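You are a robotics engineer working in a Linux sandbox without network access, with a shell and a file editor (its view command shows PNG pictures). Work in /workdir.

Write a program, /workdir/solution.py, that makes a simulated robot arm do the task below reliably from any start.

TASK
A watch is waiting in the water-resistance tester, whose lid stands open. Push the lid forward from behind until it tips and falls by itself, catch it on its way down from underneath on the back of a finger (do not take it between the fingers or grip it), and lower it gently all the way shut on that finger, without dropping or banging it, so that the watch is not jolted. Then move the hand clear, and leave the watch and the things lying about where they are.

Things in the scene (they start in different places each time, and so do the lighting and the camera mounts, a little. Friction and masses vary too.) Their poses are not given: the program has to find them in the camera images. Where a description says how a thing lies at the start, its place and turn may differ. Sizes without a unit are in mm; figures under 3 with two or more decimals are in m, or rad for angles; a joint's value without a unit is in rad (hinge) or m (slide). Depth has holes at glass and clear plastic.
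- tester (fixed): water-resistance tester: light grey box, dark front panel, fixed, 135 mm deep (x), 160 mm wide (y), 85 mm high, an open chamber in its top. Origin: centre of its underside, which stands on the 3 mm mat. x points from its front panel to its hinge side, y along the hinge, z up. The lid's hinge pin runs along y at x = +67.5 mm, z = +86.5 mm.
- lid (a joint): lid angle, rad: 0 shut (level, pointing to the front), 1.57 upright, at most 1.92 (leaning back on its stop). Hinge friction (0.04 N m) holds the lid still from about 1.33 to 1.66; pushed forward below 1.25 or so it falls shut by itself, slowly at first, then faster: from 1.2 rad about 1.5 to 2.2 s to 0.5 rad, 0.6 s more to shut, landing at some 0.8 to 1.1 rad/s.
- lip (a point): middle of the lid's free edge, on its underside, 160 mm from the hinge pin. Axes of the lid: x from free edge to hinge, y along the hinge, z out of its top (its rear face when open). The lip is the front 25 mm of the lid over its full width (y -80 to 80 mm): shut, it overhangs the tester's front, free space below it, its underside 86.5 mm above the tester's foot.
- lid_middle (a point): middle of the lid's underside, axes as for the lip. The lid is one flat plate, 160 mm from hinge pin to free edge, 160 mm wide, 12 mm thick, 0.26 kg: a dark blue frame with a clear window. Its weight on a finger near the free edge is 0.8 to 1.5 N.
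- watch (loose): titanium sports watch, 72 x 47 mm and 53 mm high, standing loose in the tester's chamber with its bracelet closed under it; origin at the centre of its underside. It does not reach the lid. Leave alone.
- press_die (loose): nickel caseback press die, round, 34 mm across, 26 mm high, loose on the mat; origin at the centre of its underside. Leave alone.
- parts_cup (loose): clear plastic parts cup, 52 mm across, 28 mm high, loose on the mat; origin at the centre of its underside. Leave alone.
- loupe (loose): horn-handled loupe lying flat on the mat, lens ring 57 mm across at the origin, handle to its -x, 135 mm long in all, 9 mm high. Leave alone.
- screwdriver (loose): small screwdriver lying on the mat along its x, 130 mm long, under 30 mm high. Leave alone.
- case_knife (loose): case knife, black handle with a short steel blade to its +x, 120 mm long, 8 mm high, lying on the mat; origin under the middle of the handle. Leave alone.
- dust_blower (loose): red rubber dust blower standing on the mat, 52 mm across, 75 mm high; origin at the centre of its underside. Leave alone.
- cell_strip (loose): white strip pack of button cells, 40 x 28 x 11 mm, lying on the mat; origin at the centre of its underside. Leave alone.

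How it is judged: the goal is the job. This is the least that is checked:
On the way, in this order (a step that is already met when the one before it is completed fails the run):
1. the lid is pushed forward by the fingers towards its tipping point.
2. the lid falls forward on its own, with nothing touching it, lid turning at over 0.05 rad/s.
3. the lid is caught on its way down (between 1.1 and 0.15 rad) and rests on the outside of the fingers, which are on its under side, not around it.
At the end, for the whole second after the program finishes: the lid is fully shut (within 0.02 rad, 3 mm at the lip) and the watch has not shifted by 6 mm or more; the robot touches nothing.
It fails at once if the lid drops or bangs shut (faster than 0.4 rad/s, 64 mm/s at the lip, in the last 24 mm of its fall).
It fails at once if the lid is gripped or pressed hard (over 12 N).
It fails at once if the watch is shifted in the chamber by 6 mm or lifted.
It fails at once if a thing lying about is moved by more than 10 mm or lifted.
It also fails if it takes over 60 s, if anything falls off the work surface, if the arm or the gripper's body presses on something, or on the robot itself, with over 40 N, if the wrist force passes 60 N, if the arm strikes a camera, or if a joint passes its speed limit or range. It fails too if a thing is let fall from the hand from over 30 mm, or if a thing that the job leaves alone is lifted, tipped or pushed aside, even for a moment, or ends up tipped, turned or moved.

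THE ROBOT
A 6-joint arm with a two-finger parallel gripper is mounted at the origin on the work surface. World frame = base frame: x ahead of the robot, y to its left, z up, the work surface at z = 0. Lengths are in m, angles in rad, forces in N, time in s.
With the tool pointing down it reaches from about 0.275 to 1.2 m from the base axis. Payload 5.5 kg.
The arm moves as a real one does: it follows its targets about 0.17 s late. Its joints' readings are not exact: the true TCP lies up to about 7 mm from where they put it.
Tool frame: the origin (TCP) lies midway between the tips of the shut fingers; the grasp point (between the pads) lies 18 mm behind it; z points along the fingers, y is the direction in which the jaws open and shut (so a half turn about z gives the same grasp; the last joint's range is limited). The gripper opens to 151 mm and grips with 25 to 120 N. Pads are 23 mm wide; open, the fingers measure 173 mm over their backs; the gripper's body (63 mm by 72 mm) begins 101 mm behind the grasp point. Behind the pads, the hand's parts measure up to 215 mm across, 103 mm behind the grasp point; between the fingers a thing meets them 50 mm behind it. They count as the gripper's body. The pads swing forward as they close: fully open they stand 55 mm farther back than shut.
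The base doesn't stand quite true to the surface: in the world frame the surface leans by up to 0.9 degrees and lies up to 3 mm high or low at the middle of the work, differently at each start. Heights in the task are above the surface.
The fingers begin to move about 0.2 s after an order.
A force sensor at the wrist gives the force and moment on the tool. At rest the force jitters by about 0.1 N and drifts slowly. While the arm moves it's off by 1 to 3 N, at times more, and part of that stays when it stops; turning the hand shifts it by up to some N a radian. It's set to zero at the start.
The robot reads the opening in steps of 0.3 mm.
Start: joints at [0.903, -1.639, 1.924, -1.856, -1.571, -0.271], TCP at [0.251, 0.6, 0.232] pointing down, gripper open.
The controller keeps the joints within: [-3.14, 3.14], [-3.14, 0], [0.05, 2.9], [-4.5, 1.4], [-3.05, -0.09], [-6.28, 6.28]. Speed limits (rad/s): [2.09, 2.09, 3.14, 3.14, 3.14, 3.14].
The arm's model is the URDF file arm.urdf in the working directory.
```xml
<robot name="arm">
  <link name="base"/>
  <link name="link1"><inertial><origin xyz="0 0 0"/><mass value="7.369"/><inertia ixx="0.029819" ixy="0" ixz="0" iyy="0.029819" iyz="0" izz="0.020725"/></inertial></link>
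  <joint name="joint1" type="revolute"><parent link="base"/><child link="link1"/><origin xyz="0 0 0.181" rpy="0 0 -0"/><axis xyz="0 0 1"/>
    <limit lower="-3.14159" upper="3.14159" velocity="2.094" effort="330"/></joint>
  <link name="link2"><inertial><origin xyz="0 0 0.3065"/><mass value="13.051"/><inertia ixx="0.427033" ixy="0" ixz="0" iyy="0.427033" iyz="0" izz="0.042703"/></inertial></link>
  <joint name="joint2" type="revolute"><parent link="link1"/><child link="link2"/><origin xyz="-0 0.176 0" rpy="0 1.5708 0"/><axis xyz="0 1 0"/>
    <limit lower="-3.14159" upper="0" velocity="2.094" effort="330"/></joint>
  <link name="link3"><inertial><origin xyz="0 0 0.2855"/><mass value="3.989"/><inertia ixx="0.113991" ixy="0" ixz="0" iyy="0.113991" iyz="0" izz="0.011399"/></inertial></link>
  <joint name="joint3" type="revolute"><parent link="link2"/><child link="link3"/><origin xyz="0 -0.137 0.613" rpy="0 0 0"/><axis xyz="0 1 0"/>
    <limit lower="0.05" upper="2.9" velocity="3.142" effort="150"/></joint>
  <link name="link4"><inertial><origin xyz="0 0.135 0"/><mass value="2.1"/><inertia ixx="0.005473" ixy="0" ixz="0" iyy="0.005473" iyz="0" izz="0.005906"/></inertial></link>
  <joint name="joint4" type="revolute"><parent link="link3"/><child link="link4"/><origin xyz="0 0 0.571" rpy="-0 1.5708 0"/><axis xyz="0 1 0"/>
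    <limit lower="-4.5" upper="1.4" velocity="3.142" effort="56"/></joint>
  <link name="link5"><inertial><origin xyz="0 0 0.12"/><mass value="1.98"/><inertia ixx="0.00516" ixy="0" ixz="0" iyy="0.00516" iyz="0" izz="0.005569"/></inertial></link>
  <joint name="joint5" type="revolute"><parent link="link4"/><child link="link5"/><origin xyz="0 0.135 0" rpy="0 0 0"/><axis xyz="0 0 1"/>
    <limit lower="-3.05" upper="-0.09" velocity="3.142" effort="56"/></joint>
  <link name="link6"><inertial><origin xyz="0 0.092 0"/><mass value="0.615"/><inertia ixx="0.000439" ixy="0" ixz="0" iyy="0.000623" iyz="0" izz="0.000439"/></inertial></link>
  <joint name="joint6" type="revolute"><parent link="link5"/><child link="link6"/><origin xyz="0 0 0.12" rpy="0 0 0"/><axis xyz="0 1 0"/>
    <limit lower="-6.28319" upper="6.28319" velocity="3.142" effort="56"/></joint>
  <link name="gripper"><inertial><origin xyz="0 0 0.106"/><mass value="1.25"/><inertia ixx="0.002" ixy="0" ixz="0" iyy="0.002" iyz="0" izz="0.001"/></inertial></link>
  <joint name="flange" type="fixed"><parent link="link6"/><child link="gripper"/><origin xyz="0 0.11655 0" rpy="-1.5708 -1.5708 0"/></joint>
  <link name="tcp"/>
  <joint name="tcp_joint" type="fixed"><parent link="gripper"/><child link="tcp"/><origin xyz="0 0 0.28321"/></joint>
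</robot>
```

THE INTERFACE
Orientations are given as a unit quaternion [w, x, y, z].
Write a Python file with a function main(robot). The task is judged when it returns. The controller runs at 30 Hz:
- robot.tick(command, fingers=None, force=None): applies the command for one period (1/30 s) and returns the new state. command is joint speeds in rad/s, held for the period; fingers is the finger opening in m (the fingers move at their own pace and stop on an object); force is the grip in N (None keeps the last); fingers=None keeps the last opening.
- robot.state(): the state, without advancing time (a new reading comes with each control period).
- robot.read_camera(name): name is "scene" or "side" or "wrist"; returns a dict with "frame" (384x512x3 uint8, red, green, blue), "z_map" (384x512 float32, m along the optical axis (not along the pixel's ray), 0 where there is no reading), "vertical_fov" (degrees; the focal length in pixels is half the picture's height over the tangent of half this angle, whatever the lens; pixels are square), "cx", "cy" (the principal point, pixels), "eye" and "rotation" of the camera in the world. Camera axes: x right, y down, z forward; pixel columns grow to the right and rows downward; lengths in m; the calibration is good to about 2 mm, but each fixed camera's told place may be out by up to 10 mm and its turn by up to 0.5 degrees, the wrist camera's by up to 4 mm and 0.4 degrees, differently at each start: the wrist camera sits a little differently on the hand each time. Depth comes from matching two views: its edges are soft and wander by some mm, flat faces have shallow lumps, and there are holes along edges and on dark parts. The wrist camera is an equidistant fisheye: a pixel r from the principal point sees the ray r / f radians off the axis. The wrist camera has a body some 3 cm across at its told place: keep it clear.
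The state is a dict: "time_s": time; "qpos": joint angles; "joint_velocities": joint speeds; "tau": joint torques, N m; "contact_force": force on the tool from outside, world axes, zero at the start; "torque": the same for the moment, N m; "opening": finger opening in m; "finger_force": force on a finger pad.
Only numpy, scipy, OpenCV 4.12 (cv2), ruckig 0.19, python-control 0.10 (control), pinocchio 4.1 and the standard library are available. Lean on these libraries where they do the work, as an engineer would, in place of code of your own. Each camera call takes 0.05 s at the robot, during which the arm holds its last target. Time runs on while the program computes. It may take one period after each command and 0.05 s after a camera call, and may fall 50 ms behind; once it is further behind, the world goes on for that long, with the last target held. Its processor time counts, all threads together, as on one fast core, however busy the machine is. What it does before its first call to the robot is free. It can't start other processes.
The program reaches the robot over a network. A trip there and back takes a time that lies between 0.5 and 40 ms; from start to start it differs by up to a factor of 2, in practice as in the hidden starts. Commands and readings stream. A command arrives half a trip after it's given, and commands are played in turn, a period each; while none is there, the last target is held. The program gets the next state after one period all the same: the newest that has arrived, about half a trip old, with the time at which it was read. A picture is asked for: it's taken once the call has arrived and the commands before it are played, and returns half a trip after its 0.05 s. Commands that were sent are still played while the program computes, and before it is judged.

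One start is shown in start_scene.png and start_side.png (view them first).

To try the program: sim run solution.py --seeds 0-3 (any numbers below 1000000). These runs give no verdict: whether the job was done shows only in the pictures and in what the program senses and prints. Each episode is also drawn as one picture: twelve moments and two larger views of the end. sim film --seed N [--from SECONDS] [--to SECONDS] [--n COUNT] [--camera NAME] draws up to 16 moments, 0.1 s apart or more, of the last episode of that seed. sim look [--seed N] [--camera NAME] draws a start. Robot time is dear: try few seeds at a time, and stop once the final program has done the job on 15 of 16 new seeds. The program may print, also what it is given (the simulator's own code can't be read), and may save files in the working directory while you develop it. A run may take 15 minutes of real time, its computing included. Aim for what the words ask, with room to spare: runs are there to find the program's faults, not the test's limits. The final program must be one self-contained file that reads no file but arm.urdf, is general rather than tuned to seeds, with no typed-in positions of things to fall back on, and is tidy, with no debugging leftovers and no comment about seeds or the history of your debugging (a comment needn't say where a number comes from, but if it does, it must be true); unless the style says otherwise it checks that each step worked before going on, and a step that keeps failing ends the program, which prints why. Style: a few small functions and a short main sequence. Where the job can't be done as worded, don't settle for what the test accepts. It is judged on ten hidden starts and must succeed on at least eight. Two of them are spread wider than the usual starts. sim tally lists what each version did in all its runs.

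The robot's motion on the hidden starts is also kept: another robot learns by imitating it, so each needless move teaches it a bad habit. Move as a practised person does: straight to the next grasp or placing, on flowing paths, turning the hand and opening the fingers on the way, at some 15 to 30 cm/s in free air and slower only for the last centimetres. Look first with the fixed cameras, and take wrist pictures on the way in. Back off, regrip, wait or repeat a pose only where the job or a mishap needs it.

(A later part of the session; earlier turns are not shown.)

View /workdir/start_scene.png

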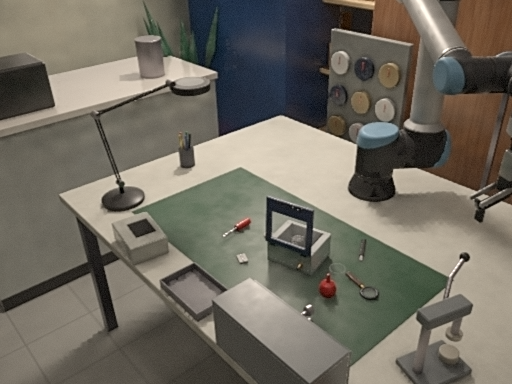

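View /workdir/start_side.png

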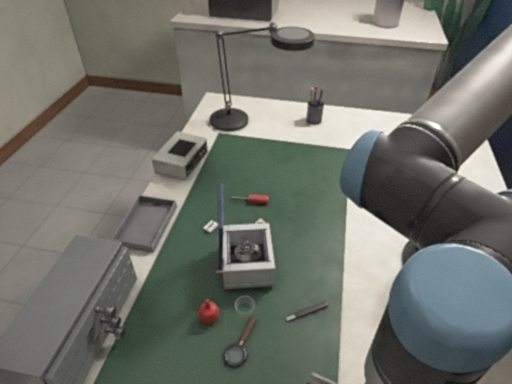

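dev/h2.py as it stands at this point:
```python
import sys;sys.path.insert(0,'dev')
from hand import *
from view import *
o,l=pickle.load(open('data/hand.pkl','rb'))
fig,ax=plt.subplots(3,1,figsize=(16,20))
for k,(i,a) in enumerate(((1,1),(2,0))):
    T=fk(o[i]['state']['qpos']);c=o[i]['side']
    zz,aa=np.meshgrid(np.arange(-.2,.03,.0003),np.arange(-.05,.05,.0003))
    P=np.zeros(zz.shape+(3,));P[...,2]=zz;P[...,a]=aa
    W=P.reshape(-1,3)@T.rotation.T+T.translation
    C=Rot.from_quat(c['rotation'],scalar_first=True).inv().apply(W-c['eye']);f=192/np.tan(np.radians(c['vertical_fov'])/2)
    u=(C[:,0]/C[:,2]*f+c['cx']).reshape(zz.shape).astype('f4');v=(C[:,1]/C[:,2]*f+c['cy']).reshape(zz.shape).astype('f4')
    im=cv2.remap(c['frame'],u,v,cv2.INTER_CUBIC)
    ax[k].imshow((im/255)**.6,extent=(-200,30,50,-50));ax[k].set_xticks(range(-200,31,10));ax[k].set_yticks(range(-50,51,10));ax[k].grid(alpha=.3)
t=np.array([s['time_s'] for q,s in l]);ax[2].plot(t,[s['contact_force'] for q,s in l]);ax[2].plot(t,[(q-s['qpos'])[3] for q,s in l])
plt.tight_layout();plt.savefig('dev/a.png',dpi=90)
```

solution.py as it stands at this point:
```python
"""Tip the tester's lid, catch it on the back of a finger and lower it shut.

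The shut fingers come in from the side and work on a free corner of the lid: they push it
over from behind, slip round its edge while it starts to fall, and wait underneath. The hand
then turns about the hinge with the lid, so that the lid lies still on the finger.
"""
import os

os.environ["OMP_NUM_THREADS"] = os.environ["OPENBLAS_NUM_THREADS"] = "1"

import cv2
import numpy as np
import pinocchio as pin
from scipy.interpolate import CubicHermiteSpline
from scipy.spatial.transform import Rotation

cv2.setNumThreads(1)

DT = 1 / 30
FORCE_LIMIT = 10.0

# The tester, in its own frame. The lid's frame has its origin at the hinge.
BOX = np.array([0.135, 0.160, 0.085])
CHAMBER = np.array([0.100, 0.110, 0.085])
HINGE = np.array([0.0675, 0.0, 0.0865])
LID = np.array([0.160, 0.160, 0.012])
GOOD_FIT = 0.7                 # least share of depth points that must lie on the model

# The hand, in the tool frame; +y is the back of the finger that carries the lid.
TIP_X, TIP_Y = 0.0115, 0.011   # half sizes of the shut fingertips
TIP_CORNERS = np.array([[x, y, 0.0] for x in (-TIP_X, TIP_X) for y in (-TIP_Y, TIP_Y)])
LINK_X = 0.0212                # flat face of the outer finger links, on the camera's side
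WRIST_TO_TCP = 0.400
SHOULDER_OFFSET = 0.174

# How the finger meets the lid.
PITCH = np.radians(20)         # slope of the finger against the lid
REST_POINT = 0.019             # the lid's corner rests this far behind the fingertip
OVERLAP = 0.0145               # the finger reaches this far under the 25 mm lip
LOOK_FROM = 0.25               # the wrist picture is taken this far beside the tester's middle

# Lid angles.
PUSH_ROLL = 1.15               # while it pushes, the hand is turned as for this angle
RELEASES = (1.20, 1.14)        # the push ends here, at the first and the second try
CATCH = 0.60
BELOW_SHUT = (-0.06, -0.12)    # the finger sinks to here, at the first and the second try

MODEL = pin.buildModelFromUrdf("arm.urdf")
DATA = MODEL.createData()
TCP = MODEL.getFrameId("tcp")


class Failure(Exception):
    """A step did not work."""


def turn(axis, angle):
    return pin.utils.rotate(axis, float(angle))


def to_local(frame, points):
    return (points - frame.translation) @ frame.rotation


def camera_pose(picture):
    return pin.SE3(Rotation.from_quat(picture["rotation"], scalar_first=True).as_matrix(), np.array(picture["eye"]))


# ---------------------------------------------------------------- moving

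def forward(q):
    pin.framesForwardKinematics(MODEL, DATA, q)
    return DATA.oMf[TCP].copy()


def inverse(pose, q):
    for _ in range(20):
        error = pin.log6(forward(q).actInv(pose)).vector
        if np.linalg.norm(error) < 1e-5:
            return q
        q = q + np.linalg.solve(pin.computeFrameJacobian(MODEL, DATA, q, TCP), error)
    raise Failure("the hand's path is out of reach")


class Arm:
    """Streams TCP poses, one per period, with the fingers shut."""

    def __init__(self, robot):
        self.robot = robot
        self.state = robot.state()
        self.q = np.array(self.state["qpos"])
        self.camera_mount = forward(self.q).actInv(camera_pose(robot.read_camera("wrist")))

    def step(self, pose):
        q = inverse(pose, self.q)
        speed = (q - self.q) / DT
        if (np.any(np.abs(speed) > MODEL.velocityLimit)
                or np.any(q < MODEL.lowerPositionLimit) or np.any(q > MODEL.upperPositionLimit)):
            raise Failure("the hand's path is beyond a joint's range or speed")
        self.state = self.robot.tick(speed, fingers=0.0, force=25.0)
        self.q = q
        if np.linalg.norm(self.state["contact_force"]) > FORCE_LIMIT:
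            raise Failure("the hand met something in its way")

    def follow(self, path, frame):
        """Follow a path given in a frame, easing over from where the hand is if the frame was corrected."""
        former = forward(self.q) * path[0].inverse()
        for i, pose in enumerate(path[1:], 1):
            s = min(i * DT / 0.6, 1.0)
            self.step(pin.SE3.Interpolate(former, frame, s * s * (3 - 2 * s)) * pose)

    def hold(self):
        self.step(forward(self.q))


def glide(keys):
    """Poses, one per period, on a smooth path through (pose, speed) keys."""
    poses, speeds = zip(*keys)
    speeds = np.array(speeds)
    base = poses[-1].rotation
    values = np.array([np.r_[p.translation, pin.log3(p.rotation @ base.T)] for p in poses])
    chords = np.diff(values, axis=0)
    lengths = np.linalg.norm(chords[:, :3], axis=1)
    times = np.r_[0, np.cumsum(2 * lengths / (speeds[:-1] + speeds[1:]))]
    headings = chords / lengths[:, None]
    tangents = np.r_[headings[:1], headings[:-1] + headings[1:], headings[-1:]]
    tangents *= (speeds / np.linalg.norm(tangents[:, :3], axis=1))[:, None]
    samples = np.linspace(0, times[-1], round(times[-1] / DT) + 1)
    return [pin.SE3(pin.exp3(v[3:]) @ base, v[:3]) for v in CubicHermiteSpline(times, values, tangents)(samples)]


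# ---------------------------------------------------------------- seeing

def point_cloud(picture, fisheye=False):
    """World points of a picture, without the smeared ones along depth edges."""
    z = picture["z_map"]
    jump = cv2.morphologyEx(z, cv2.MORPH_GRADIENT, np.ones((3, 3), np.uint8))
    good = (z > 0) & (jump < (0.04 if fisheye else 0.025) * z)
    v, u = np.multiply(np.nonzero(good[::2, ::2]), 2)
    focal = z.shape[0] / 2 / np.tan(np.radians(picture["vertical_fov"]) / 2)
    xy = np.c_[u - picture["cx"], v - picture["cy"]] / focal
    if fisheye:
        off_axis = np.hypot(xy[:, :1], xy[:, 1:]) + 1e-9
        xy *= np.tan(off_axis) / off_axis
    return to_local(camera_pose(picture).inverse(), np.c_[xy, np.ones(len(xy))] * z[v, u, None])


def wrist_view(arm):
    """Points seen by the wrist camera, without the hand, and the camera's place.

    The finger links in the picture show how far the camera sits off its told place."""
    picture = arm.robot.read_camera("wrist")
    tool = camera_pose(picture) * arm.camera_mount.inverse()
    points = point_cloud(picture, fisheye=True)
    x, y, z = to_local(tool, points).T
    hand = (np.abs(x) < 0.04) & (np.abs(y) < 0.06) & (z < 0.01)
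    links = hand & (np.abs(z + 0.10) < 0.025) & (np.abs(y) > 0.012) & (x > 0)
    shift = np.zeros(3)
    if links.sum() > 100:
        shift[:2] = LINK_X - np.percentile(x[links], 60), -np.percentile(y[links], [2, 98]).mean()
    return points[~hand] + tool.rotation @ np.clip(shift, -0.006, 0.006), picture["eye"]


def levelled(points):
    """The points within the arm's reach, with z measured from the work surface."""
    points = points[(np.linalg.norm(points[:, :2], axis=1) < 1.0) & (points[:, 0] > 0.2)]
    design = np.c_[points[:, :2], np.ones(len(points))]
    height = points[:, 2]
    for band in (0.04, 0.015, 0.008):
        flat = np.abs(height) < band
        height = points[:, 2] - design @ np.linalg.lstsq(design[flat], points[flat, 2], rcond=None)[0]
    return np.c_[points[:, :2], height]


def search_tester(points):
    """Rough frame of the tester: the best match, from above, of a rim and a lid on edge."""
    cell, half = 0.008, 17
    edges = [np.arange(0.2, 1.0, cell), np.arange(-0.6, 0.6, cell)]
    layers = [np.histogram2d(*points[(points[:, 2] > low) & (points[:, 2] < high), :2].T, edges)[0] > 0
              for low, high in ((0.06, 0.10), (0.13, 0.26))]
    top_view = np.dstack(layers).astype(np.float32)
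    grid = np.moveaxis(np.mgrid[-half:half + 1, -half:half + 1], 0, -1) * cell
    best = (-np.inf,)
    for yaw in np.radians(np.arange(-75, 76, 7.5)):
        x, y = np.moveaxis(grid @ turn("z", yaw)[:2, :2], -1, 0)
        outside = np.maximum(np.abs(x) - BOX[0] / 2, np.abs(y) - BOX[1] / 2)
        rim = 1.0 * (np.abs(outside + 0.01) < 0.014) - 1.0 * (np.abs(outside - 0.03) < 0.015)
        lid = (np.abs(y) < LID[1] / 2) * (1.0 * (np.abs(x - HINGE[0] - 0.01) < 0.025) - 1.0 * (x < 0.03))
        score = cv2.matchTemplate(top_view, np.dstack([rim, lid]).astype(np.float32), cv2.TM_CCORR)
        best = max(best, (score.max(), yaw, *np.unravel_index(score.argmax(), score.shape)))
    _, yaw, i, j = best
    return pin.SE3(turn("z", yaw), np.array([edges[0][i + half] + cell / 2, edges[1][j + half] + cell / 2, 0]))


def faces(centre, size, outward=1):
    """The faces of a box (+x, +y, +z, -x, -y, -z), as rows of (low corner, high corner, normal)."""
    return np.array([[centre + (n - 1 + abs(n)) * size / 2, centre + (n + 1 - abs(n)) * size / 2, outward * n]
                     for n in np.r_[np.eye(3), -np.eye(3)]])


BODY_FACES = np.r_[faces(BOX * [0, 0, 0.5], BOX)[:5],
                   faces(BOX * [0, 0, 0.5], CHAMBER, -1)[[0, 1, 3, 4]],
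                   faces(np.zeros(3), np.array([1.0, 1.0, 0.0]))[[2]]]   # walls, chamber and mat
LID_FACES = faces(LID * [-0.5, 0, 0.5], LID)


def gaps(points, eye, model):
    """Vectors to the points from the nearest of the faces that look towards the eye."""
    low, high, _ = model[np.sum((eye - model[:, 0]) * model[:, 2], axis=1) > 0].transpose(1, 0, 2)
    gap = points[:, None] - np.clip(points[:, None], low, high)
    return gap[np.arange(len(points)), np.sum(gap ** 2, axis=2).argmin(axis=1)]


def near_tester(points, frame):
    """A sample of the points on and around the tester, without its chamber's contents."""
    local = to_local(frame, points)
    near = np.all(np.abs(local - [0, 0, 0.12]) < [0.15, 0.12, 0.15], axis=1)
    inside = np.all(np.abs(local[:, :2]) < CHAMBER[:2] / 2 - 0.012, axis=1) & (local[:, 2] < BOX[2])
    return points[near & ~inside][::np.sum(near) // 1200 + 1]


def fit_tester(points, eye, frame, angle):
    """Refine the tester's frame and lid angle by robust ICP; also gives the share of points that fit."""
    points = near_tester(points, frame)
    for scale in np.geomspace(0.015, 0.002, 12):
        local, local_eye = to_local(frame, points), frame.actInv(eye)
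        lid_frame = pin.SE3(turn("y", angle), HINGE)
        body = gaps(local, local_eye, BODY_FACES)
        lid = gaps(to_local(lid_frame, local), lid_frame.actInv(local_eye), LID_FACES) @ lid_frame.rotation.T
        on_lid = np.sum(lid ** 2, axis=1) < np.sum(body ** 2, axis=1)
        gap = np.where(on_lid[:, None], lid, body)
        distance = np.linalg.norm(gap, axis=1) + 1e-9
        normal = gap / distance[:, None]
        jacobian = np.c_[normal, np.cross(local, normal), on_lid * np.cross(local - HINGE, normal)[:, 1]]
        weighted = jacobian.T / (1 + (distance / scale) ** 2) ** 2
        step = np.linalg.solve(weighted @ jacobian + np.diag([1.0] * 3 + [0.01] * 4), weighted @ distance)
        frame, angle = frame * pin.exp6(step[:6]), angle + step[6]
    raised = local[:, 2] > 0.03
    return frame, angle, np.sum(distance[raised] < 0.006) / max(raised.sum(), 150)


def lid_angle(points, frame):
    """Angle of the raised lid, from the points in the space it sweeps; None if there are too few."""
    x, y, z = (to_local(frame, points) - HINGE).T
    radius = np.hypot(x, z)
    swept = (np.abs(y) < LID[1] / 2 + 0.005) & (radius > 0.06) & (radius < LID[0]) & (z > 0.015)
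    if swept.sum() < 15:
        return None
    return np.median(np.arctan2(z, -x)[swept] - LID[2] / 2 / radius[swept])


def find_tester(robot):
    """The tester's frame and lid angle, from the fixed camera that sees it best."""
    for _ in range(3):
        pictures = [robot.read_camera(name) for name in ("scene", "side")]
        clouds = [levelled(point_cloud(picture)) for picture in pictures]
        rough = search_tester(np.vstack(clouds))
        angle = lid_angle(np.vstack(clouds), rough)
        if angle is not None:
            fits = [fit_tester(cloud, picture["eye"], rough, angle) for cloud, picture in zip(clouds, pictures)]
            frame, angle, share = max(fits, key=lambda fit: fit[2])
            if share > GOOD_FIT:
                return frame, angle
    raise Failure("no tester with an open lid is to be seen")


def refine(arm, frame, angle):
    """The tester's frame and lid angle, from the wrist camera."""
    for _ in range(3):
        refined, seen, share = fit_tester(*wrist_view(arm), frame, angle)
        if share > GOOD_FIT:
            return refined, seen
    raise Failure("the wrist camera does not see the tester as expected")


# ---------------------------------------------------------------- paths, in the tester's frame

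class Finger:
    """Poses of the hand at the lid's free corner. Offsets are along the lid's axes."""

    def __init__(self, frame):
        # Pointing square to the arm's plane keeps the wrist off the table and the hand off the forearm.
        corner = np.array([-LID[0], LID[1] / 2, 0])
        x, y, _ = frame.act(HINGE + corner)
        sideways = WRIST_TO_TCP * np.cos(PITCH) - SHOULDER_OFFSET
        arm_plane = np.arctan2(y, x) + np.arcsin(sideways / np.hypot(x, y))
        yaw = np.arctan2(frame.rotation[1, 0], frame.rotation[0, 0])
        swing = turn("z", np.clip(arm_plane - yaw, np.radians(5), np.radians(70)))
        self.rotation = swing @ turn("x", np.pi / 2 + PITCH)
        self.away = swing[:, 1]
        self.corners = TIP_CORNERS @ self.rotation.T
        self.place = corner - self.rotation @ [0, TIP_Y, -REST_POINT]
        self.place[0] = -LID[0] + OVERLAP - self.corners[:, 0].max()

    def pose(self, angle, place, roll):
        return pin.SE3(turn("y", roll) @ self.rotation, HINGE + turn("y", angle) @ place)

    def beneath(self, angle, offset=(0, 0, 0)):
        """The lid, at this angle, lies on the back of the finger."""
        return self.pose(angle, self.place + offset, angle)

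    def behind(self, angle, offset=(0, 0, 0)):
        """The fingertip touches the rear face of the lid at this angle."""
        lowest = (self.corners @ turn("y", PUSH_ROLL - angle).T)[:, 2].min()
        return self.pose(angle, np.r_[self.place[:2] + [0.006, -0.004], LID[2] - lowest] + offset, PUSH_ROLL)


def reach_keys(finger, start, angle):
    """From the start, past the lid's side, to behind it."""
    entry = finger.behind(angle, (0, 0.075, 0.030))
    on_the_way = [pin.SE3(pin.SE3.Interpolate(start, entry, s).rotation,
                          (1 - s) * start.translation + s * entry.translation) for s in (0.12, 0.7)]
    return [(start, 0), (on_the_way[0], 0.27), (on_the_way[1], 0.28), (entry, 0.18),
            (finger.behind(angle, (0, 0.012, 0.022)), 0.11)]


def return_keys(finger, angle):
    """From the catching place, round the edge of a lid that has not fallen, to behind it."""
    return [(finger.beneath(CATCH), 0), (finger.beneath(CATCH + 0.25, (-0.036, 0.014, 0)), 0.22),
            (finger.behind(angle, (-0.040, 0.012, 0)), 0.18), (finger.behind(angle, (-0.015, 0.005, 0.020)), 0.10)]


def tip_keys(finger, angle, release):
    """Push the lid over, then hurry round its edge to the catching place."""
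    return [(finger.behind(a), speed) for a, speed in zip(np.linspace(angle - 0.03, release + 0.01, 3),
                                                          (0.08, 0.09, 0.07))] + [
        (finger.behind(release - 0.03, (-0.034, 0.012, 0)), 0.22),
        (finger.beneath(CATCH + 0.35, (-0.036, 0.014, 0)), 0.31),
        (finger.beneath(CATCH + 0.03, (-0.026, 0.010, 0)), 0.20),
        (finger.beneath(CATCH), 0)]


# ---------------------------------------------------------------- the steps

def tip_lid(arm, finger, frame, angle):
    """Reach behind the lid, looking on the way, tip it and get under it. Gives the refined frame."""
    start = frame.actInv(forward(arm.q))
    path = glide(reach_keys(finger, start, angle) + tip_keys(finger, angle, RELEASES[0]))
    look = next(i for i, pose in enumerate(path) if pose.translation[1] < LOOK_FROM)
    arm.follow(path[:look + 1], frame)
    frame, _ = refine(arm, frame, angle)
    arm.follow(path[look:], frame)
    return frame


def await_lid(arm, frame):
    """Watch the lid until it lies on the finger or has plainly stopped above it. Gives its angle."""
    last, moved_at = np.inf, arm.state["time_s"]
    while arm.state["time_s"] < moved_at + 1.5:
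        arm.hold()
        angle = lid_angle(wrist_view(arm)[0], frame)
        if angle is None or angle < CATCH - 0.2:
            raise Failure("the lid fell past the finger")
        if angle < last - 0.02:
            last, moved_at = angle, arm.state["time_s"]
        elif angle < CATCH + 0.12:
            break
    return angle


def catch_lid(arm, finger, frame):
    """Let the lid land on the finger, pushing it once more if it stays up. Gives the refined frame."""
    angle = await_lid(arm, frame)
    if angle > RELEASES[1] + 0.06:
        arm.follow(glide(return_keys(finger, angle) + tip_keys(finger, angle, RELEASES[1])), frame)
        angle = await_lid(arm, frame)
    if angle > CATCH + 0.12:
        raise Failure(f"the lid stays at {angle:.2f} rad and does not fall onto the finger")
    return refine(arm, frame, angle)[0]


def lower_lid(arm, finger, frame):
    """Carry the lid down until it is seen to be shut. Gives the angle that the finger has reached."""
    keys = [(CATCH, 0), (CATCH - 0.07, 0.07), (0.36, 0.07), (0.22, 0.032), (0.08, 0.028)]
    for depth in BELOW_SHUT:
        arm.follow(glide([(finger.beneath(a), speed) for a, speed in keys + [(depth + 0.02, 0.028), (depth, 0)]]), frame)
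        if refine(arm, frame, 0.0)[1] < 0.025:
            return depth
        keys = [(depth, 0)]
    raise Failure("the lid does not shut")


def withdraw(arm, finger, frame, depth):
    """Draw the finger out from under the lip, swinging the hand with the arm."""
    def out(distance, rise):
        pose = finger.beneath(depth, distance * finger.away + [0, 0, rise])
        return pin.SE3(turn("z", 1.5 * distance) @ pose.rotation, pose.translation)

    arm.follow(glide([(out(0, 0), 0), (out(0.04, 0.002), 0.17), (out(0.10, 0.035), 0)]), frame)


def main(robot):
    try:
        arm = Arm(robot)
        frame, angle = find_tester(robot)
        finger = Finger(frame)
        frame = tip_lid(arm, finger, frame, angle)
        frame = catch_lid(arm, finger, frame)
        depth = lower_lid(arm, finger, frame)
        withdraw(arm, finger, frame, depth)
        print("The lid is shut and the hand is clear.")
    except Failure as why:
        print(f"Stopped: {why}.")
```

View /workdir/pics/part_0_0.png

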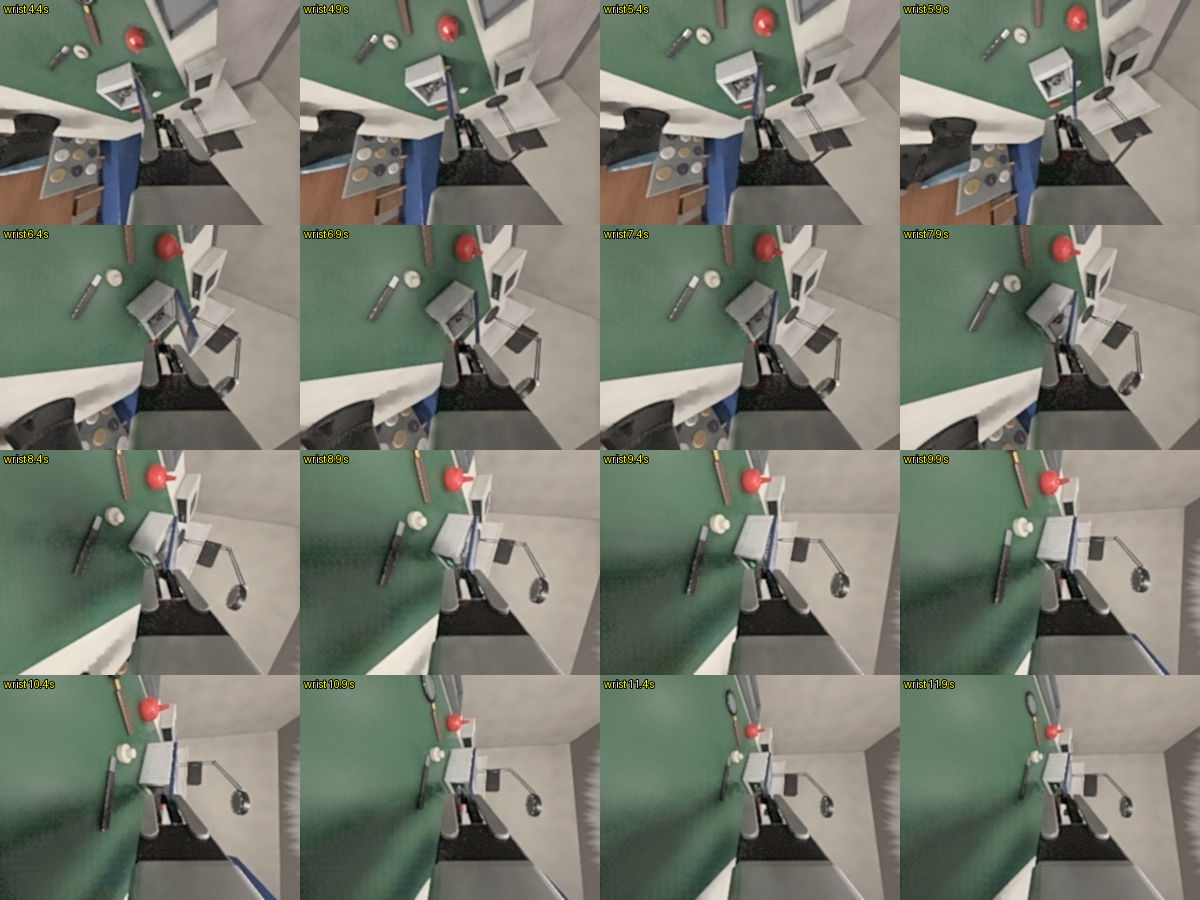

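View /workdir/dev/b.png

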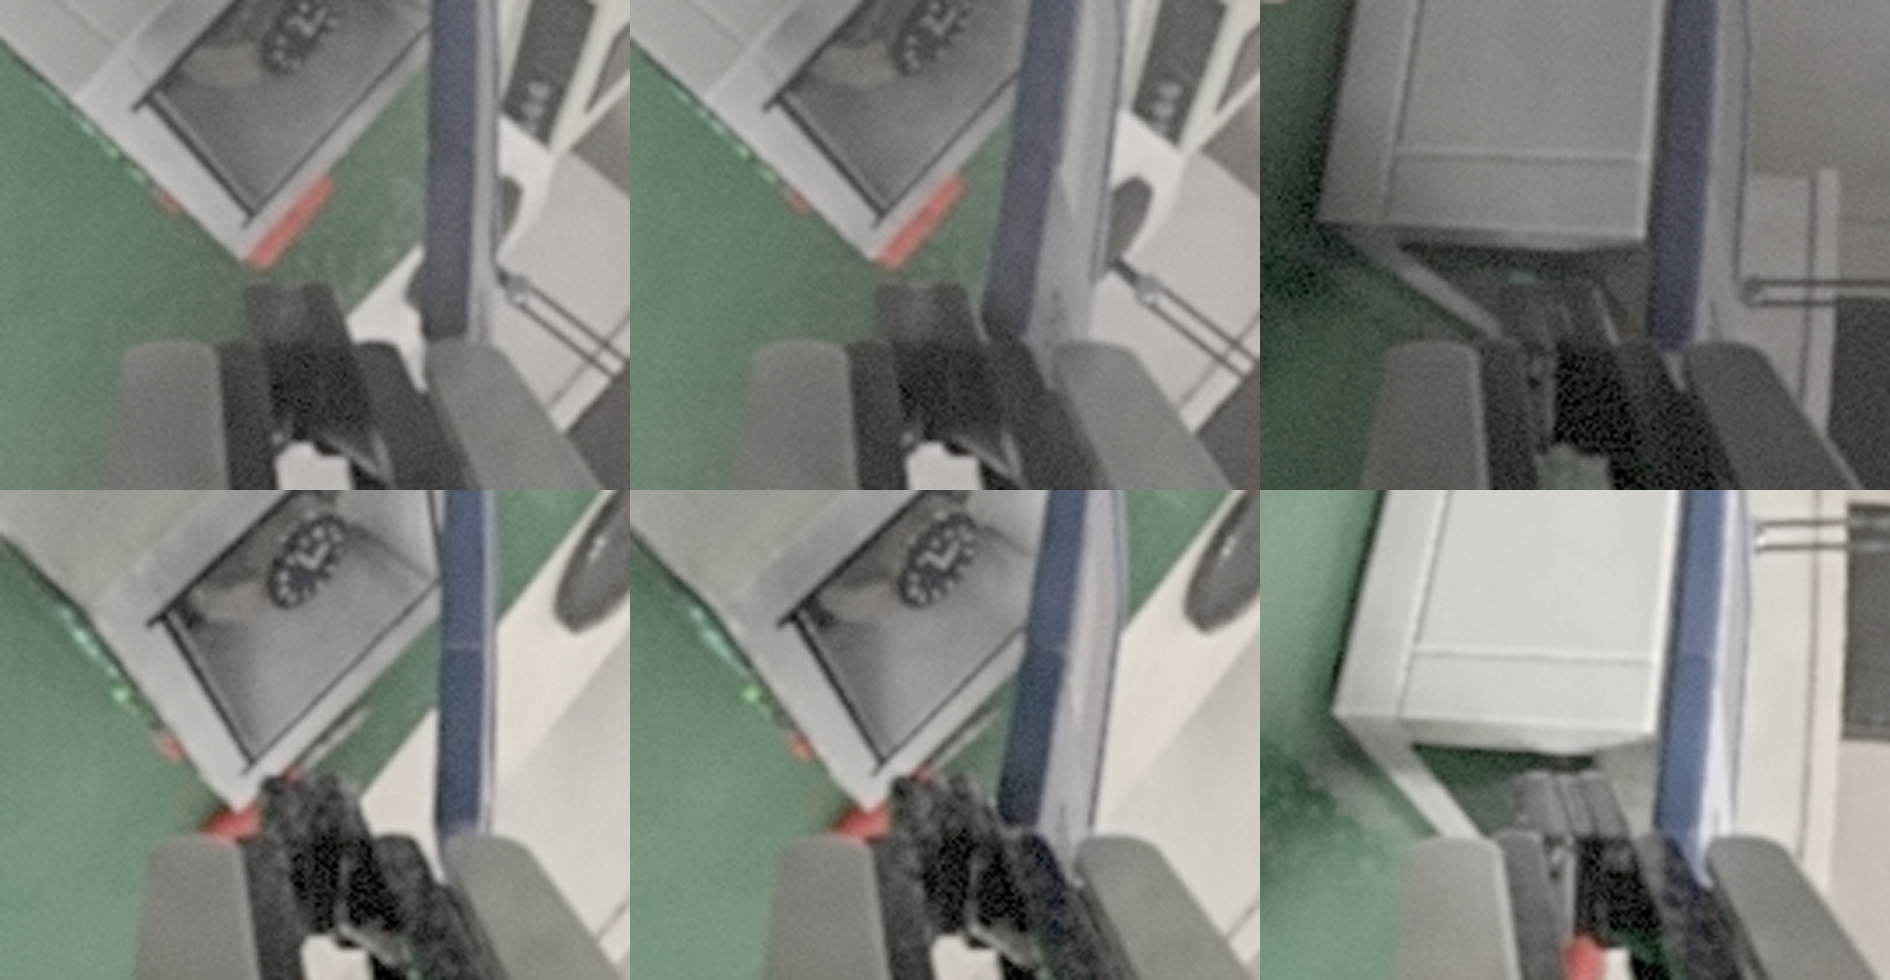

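```bash
cd /workdir; python - <<'E'
s=open('solution.py').read()
s=s.replace("FORCE_LIMIT = 10.0","FORCE_LIMIT = 20.0             # well above the wrist sensor's error in motion")
s=s.replace("LOOK_FROM = 0.25               # the wrist picture is taken this far beside the tester's middle","LOOK_FROM = 0.20               # the first wrist picture is taken this far from the pushing place")
s=s.replace("""    look = next(i for i, pose in enumerate(path) if pose.translation[1] < LOOK_FROM)
""","""    goal = finger.behind(angle).translation
    look = next(i for i, pose in enumerate(path) if np.linalg.norm(pose.translation - goal) < LOOK_FROM)
""")
s=s.replace("CATCH = 0.60","CATCH = 0.65").replace("(-0.06, -0.12)","(-0.07, -0.12)")
open('solution.py','w').write(s)
E
cat > dev/sweep.py <<'E'
import sys,pickle,itertools;sys.path[:0]=['dev','.']
from solution import *
from scipy.spatial import cKDTree
np.set_printoptions(precision=2,suppress=True,linewidth=170)
d=pickle.load(open('data/g00.pkl','rb'));P=np.vstack([point_cloud(d[c]) for c in('scene','side')]+[point_cloud(pickle.load(open('data/hand.pkl','rb'))[0][0]['wrist'],True)])
P=P[(P[:,2]>.05)&(P[:,2]<.33)&(((P[:,0]>.39)&(P[:,1]>.52))|((P[:,0]>.75)))];tree=cKDTree(P)
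class A:
    def __init__(s):s.q=d['state']['qpos'].copy();s.Q=[s.q]
    def step(s,p):s.q=inverse(p,s.q);s.Q.append(s.q)
    follow=Arm.follow
for x,y,dy,a in itertools.product((.42,.55,.68),(-.24,0,.24),(-.55,0,.55),(1.65,)):
    f=pin.SE3(turn('z',np.arctan2(y,x)*.5+dy),np.array([x,y,.005]));h=Finger(f);arm=A()
    try:
        arm.follow(glide(reach_keys(h,f.actInv(forward(arm.q)),a)+tip_keys(h,a,1.2)),f)
        arm.follow(glide([(h.beneath(t),v) for t,v in[(CATCH,0),(.58,.07),(.36,.07),(.22,.032),(.08,.028),(-.05,.028),(-.07,0)]]),f);withdraw(arm,h,f,-.07)
    except Exception as e:print('FAIL',e)
    Q=np.array(arm.Q);S=[];cl=[]
    for q in Q:
        T=forward(q);w=[DATA.oMi[k].translation.copy() for k in(4,5,6)]+[T.act(np.array([0,0,-z])) for z in(.3,.2,.1,0)]+[T.act(np.array([.086,-.022,-.223]))];S.append(w)
        e=DATA.oMi[3].translation;fa=np.linspace(e,w[0],30);cl.append(np.linalg.norm(fa[:,None]-np.array(w[3:])[None],axis=2).min())
    S=np.array(S)
    print(x,y,dy,'swing %2.0f'%np.degrees(np.arctan2(-h.away[0],h.away[1])),'v %.2f'%(abs(np.diff(Q,axis=0))*30/MODEL.velocityLimit).max(),'q3 %.2f q5 %.2f'%(Q[:,2].max(),Q[:,4].min()),'wz %.2f'%S[:,:3,2].min(),'obst',tree.query(S)[0].min(0),'fore %.2f'%min(cl),'base %.2f'%np.hypot(S[...,0],S[...,1]).min())
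E
python dev/sweep.py
```

```text
0.42 -0.24 -0.55 swing 58 v 0.43 q3 2.72 q5 -2.85 wz 0.17 obst [0.43 0.44 0.34 0.31 0.23 0.19 0.19 0.2 ] fore 0.13 base 0.25
0.42 -0.24 0 swing 26 v 0.56 q3 2.84 q5 -2.82 wz 0.17 obst [0.43 0.42 0.32 0.29 0.22 0.18 0.18 0.17] fore 0.13 base 0.19
0.42 -0.24 0.55 swing  5 v 1.10 q3 3.12 q5 -2.90 wz 0.10 obst [0.41 0.32 0.24 0.25 0.22 0.19 0.19 0.15] fore 0.01 base 0.06
0.42 0 -0.55 swing 70 v 0.58 q3 2.65 q5 -2.83 wz 0.17 obst [0.43 0.45 0.35 0.3  0.22 0.17 0.17 0.19] fore 0.13 base 0.27
0.42 0 0 swing 51 v 0.83 q3 2.92 q5 -2.85 wz 0.17 obst [0.43 0.4  0.35 0.28 0.21 0.17 0.17 0.17] fore 0.13 base 0.14
0.42 0 0.55 swing 15 v 1.33 q3 3.01 q5 -2.81 wz 0.17 obst [0.3  0.28 0.16 0.17 0.19 0.17 0.18 0.12] fore 0.11 base 0.10
0.42 0.24 -0.55 swing 70 v 0.53 q3 2.38 q5 -2.78 wz 0.17 obst [0.36 0.4  0.32 0.27 0.19 0.13 0.13 0.16] fore 0.13 base 0.41
0.42 0.24 0 swing 57 v 0.43 q3 2.73 q5 -2.85 wz 0.17 obst [0.37 0.35 0.3  0.22 0.16 0.11 0.12 0.1 ] fore 0.13 base 0.25
0.42 0.24 0.55 swing 24 v 0.57 q3 2.84 q5 -2.82 wz 0.17 obst [0.28 0.34 0.26 0.18 0.13 0.13 0.15 0.13] fore 0.13 base 0.19
0.55 -0.24 -0.55 swing 52 v 0.47 q3 2.51 q5 -2.85 wz 0.17 obst [0.43 0.35 0.28 0.3  0.22 0.17 0.17 0.19] fore 0.13 base 0.37
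0.55 -0.24 0 swing 19 v 0.50 q3 2.61 q5 -2.82 wz 0.17 obst [0.39 0.35 0.26 0.24 0.21 0.17 0.17 0.16] fore 0.13 base 0.31
0.55 -0.24 0.55 swing  5 v 0.94 q3 2.92 q5 -2.92 wz 0.09 obst [0.38 0.3  0.25 0.25 0.21 0.17 0.18 0.14] fore 0.08 base 0.14
0.55 0 -0.55 swing 67 v 0.45 q3 2.54 q5 -2.86 wz 0.17 obst [0.4  0.35 0.24 0.29 0.21 0.15 0.15 0.18] fore 0.13 base 0.35
0.55 0 0 swing 36 v 0.45 q3 2.67 q5 -2.83 wz 0.17 obst [0.43 0.36 0.27 0.25 0.19 0.14 0.15 0.14] fore 0.13 base 0.28
0.55 0 0.55 swing  5 v 0.71 q3 2.81 q5 -2.81 wz 0.14 obst [0.24 0.17 0.07 0.12 0.15 0.14 0.16 0.06] fore 0.13 base 0.20
0.55 0.24 -0.55 swing 70 v 0.43 q3 2.33 q5 -2.85 wz 0.17 obst [0.28 0.31 0.21 0.16 0.17 0.11 0.11 0.08] fore 0.13 base 0.47
0.55 0.24 0 swing 44 v 0.47 q3 2.54 q5 -2.84 wz 0.17 obst [0.34 0.31 0.24 0.2  0.15 0.08 0.1  0.11] fore 0.13 base 0.35
0.55 0.24 0.55 swing 10 v 0.54 q3 2.63 q5 -2.81 wz 0.18 obst [0.16 0.19 0.12 0.05 0.02 0.06 0.11 0.03] fore 0.13 base 0.30
0.68 -0.24 -0.55 swing 49 v 0.49 q3 2.29 q5 -2.85 wz 0.17 obst [0.34 0.31 0.21 0.21 0.21 0.16 0.15 0.15] fore 0.13 base 0.49
0.68 -0.24 0 swing 15 v 0.54 q3 2.39 q5 -2.81 wz 0.18 obst [0.36 0.32 0.24 0.22 0.2  0.15 0.16 0.13] fore 0.13 base 0.43
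0.68 -0.24 0.55 swing  5 v 0.71 q3 2.73 q5 -2.93 wz 0.09 obst [0.3  0.29 0.2  0.18 0.19 0.16 0.16 0.12] fore 0.12 base 0.24
0.68 0 -0.55 swing 60 v 0.48 q3 2.32 q5 -2.85 wz 0.17 obst [0.31 0.24 0.15 0.21 0.2  0.14 0.14 0.17] fore 0.13 base 0.47
0.68 0 0 swing 28 v 0.50 q3 2.44 q5 -2.83 wz 0.17 obst [0.36 0.27 0.2  0.24 0.17 0.12 0.12 0.13] fore 0.13 base 0.41
0.68 0 0.55 swing  5 v 0.89 q3 2.66 q5 -2.87 wz 0.12 obst [0.28 0.19 0.11 0.16 0.14 0.12 0.14 0.07] fore 0.13 base 0.29
0.68 0.24 -0.55 swing 67 v 0.47 q3 2.21 q5 -2.86 wz 0.17 obst [0.2  0.17 0.06 0.08 0.15 0.09 0.08 0.08] fore 0.13 base 0.51
0.68 0.24 0 swing 36 v 0.50 q3 2.34 q5 -2.83 wz 0.17 obst [0.24 0.21 0.1  0.11 0.15 0.07 0.08 0.1 ] fore 0.13 base 0.47
0.68 0.24 0.55 swing  5 v 0.68 q3 2.46 q5 -2.79 wz 0.16 obst [0.18 0.14 0.08 0.06 0.05 0.05 0.08 0.  ] fore 0.13 base 0.40
```

```bash
cd /workdir; python - <<'E'
s=open('solution.py').read()
s=s.replace("""        # Pointing square to the arm's plane keeps the wrist off the table and the hand off the forearm.
""","""        # Pointing square to the arm's plane keeps the wrist off the table and the hand off the forearm.
        # Close to the base the hand comes more from the side, which keeps the elbow from folding up.
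""")
s=s.replace("np.arcsin(sideways / np.hypot(x, y))","np.arcsin(min(sideways / np.hypot(x, y), 0.42))").replace("np.radians(5), np.radians(70)","np.radians(-5), np.radians(70)")
s=s.replace("""(1 - s) * start.translation + s * entry.translation) for s in (0.12, 0.7)]""","""(1 - s) * start.translation + s * entry.translation + [0, 0, 0.16 * s * (1 - s)])
                  for s in (0.12, 0.7)]""")
s=s.replace('"""From the start, past the lid\'s side, to behind it."""','"""From the start, in a low arc past the lid\'s side, to behind it."""')
open('solution.py','w').write(s)
E
sed -i 's/(.42,.55,.68),(-.24,0,.24),(-.55,0,.55)/(.44,.55,.66),(-.21,0,.21),(-.5,0,.5)/; s/np.arctan2(y,x)\*.5+dy/dy/' dev/sweep.py; python dev/sweep.py
```

```text
0.44 -0.21 -0.5 swing 40 v 0.38 q3 2.71 q5 -2.83 wz 0.18 obst [0.43 0.43 0.34 0.31 0.24 0.19 0.18 0.21] fore 0.13 base 0.26
0.44 -0.21 0 swing  4 v 0.45 q3 2.75 q5 -2.79 wz 0.20 obst [0.34 0.33 0.22 0.23 0.23 0.18 0.18 0.17] fore 0.13 base 0.23
0.44 -0.21 0.5 swing -5 v 1.81 q3 3.11 q5 -3.06 wz 0.10 obst [0.36 0.26 0.18 0.24 0.24 0.19 0.19 0.16] fore 0.03 base 0.06
0.44 0 -0.5 swing 70 v 0.54 q3 2.69 q5 -2.85 wz 0.17 obst [0.43 0.46 0.35 0.32 0.24 0.18 0.16 0.22] fore 0.13 base 0.26
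0.44 0 0 swing 38 v 0.36 q3 2.75 q5 -2.81 wz 0.18 obst [0.43 0.36 0.32 0.29 0.22 0.17 0.16 0.17] fore 0.13 base 0.23
0.44 0 0.5 swing  1 v 0.40 q3 2.78 q5 -2.77 wz 0.20 obst [0.21 0.15 0.05 0.11 0.17 0.17 0.17 0.09] fore 0.13 base 0.21
0.44 0.21 -0.5 swing 70 v 0.53 q3 2.26 q5 -2.72 wz 0.17 obst [0.26 0.35 0.25 0.21 0.21 0.15 0.13 0.12] fore 0.13 base 0.46
0.44 0.21 0 swing 65 v 0.44 q3 2.65 q5 -2.86 wz 0.17 obst [0.43 0.38 0.35 0.28 0.21 0.14 0.12 0.17] fore 0.13 base 0.29
0.44 0.21 0.5 swing 33 v 0.38 q3 2.73 q5 -2.83 wz 0.18 obst [0.27 0.29 0.21 0.14 0.1  0.12 0.13 0.03] fore 0.13 base 0.25
0.55 -0.21 -0.5 swing 41 v 0.47 q3 2.57 q5 -2.84 wz 0.17 obst [0.43 0.38 0.29 0.31 0.23 0.18 0.17 0.2 ] fore 0.13 base 0.34
0.55 -0.21 0 swing  9 v 0.55 q3 2.65 q5 -2.80 wz 0.18 obst [0.33 0.31 0.2  0.19 0.21 0.17 0.17 0.13] fore 0.13 base 0.29
0.55 -0.21 0.5 swing -5 v 1.24 q3 2.91 q5 -3.08 wz 0.10 obst [0.35 0.25 0.18 0.23 0.22 0.18 0.17 0.14] fore 0.09 base 0.15
0.55 0 -0.5 swing 64 v 0.46 q3 2.56 q5 -2.86 wz 0.17 obst [0.41 0.35 0.24 0.29 0.22 0.16 0.15 0.2 ] fore 0.13 base 0.35
0.55 0 0 swing 35 v 0.44 q3 2.66 q5 -2.83 wz 0.18 obst [0.43 0.36 0.27 0.29 0.21 0.15 0.15 0.17] fore 0.13 base 0.29
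0.55 0 0.5 swing -0 v 0.58 q3 2.69 q5 -2.79 wz 0.20 obst [0.24 0.15 0.06 0.12 0.16 0.15 0.15 0.07] fore 0.13 base 0.27
0.55 0.21 -0.5 swing 70 v 0.45 q3 2.22 q5 -2.81 wz 0.17 obst [0.23 0.26 0.16 0.13 0.17 0.14 0.11 0.09] fore 0.13 base 0.51
0.55 0.21 0 swing 54 v 0.46 q3 2.52 q5 -2.85 wz 0.17 obst [0.36 0.34 0.25 0.21 0.2  0.12 0.1  0.13] fore 0.13 base 0.36
0.55 0.21 0.5 swing 24 v 0.48 q3 2.62 q5 -2.82 wz 0.17 obst [0.24 0.22 0.16 0.13 0.1  0.1  0.1  0.02] fore 0.13 base 0.31
0.66 -0.21 -0.5 swing 39 v 0.49 q3 2.38 q5 -2.84 wz 0.17 obst [0.39 0.31 0.26 0.26 0.22 0.17 0.16 0.19] fore 0.13 base 0.44
0.66 -0.21 0 swing  7 v 0.58 q3 2.46 q5 -2.80 wz 0.18 obst [0.3  0.28 0.18 0.17 0.18 0.16 0.16 0.09] fore 0.13 base 0.40
0.66 -0.21 0.5 swing -5 v 0.71 q3 2.72 q5 -3.08 wz 0.10 obst [0.29 0.26 0.17 0.18 0.19 0.17 0.16 0.13] fore 0.12 base 0.25
0.66 0 -0.5 swing 58 v 0.47 q3 2.37 q5 -2.85 wz 0.17 obst [0.32 0.26 0.18 0.22 0.21 0.15 0.14 0.19] fore 0.13 base 0.45
0.66 0 0 swing 29 v 0.49 q3 2.48 q5 -2.83 wz 0.17 obst [0.37 0.28 0.21 0.25 0.2  0.14 0.13 0.13] fore 0.13 base 0.39
0.66 0 0.5 swing -4 v 0.74 q3 2.53 q5 -2.86 wz 0.18 obst [0.24 0.16 0.06 0.13 0.14 0.13 0.14 0.07] fore 0.13 base 0.36
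0.66 0.21 -0.5 swing 70 v 0.42 q3 2.18 q5 -2.85 wz 0.17 obst [0.2  0.17 0.06 0.09 0.15 0.12 0.08 0.1 ] fore 0.13 base 0.51
0.66 0.21 0 swing 46 v 0.49 q3 2.36 q5 -2.84 wz 0.17 obst [0.27 0.23 0.12 0.13 0.19 0.11 0.09 0.12] fore 0.13 base 0.45
0.66 0.21 0.5 swing 15 v 0.53 q3 2.45 q5 -2.81 wz 0.18 obst [0.23 0.19 0.09 0.11 0.09 0.09 0.08 0.01] fore 0.13 base 0.40
```

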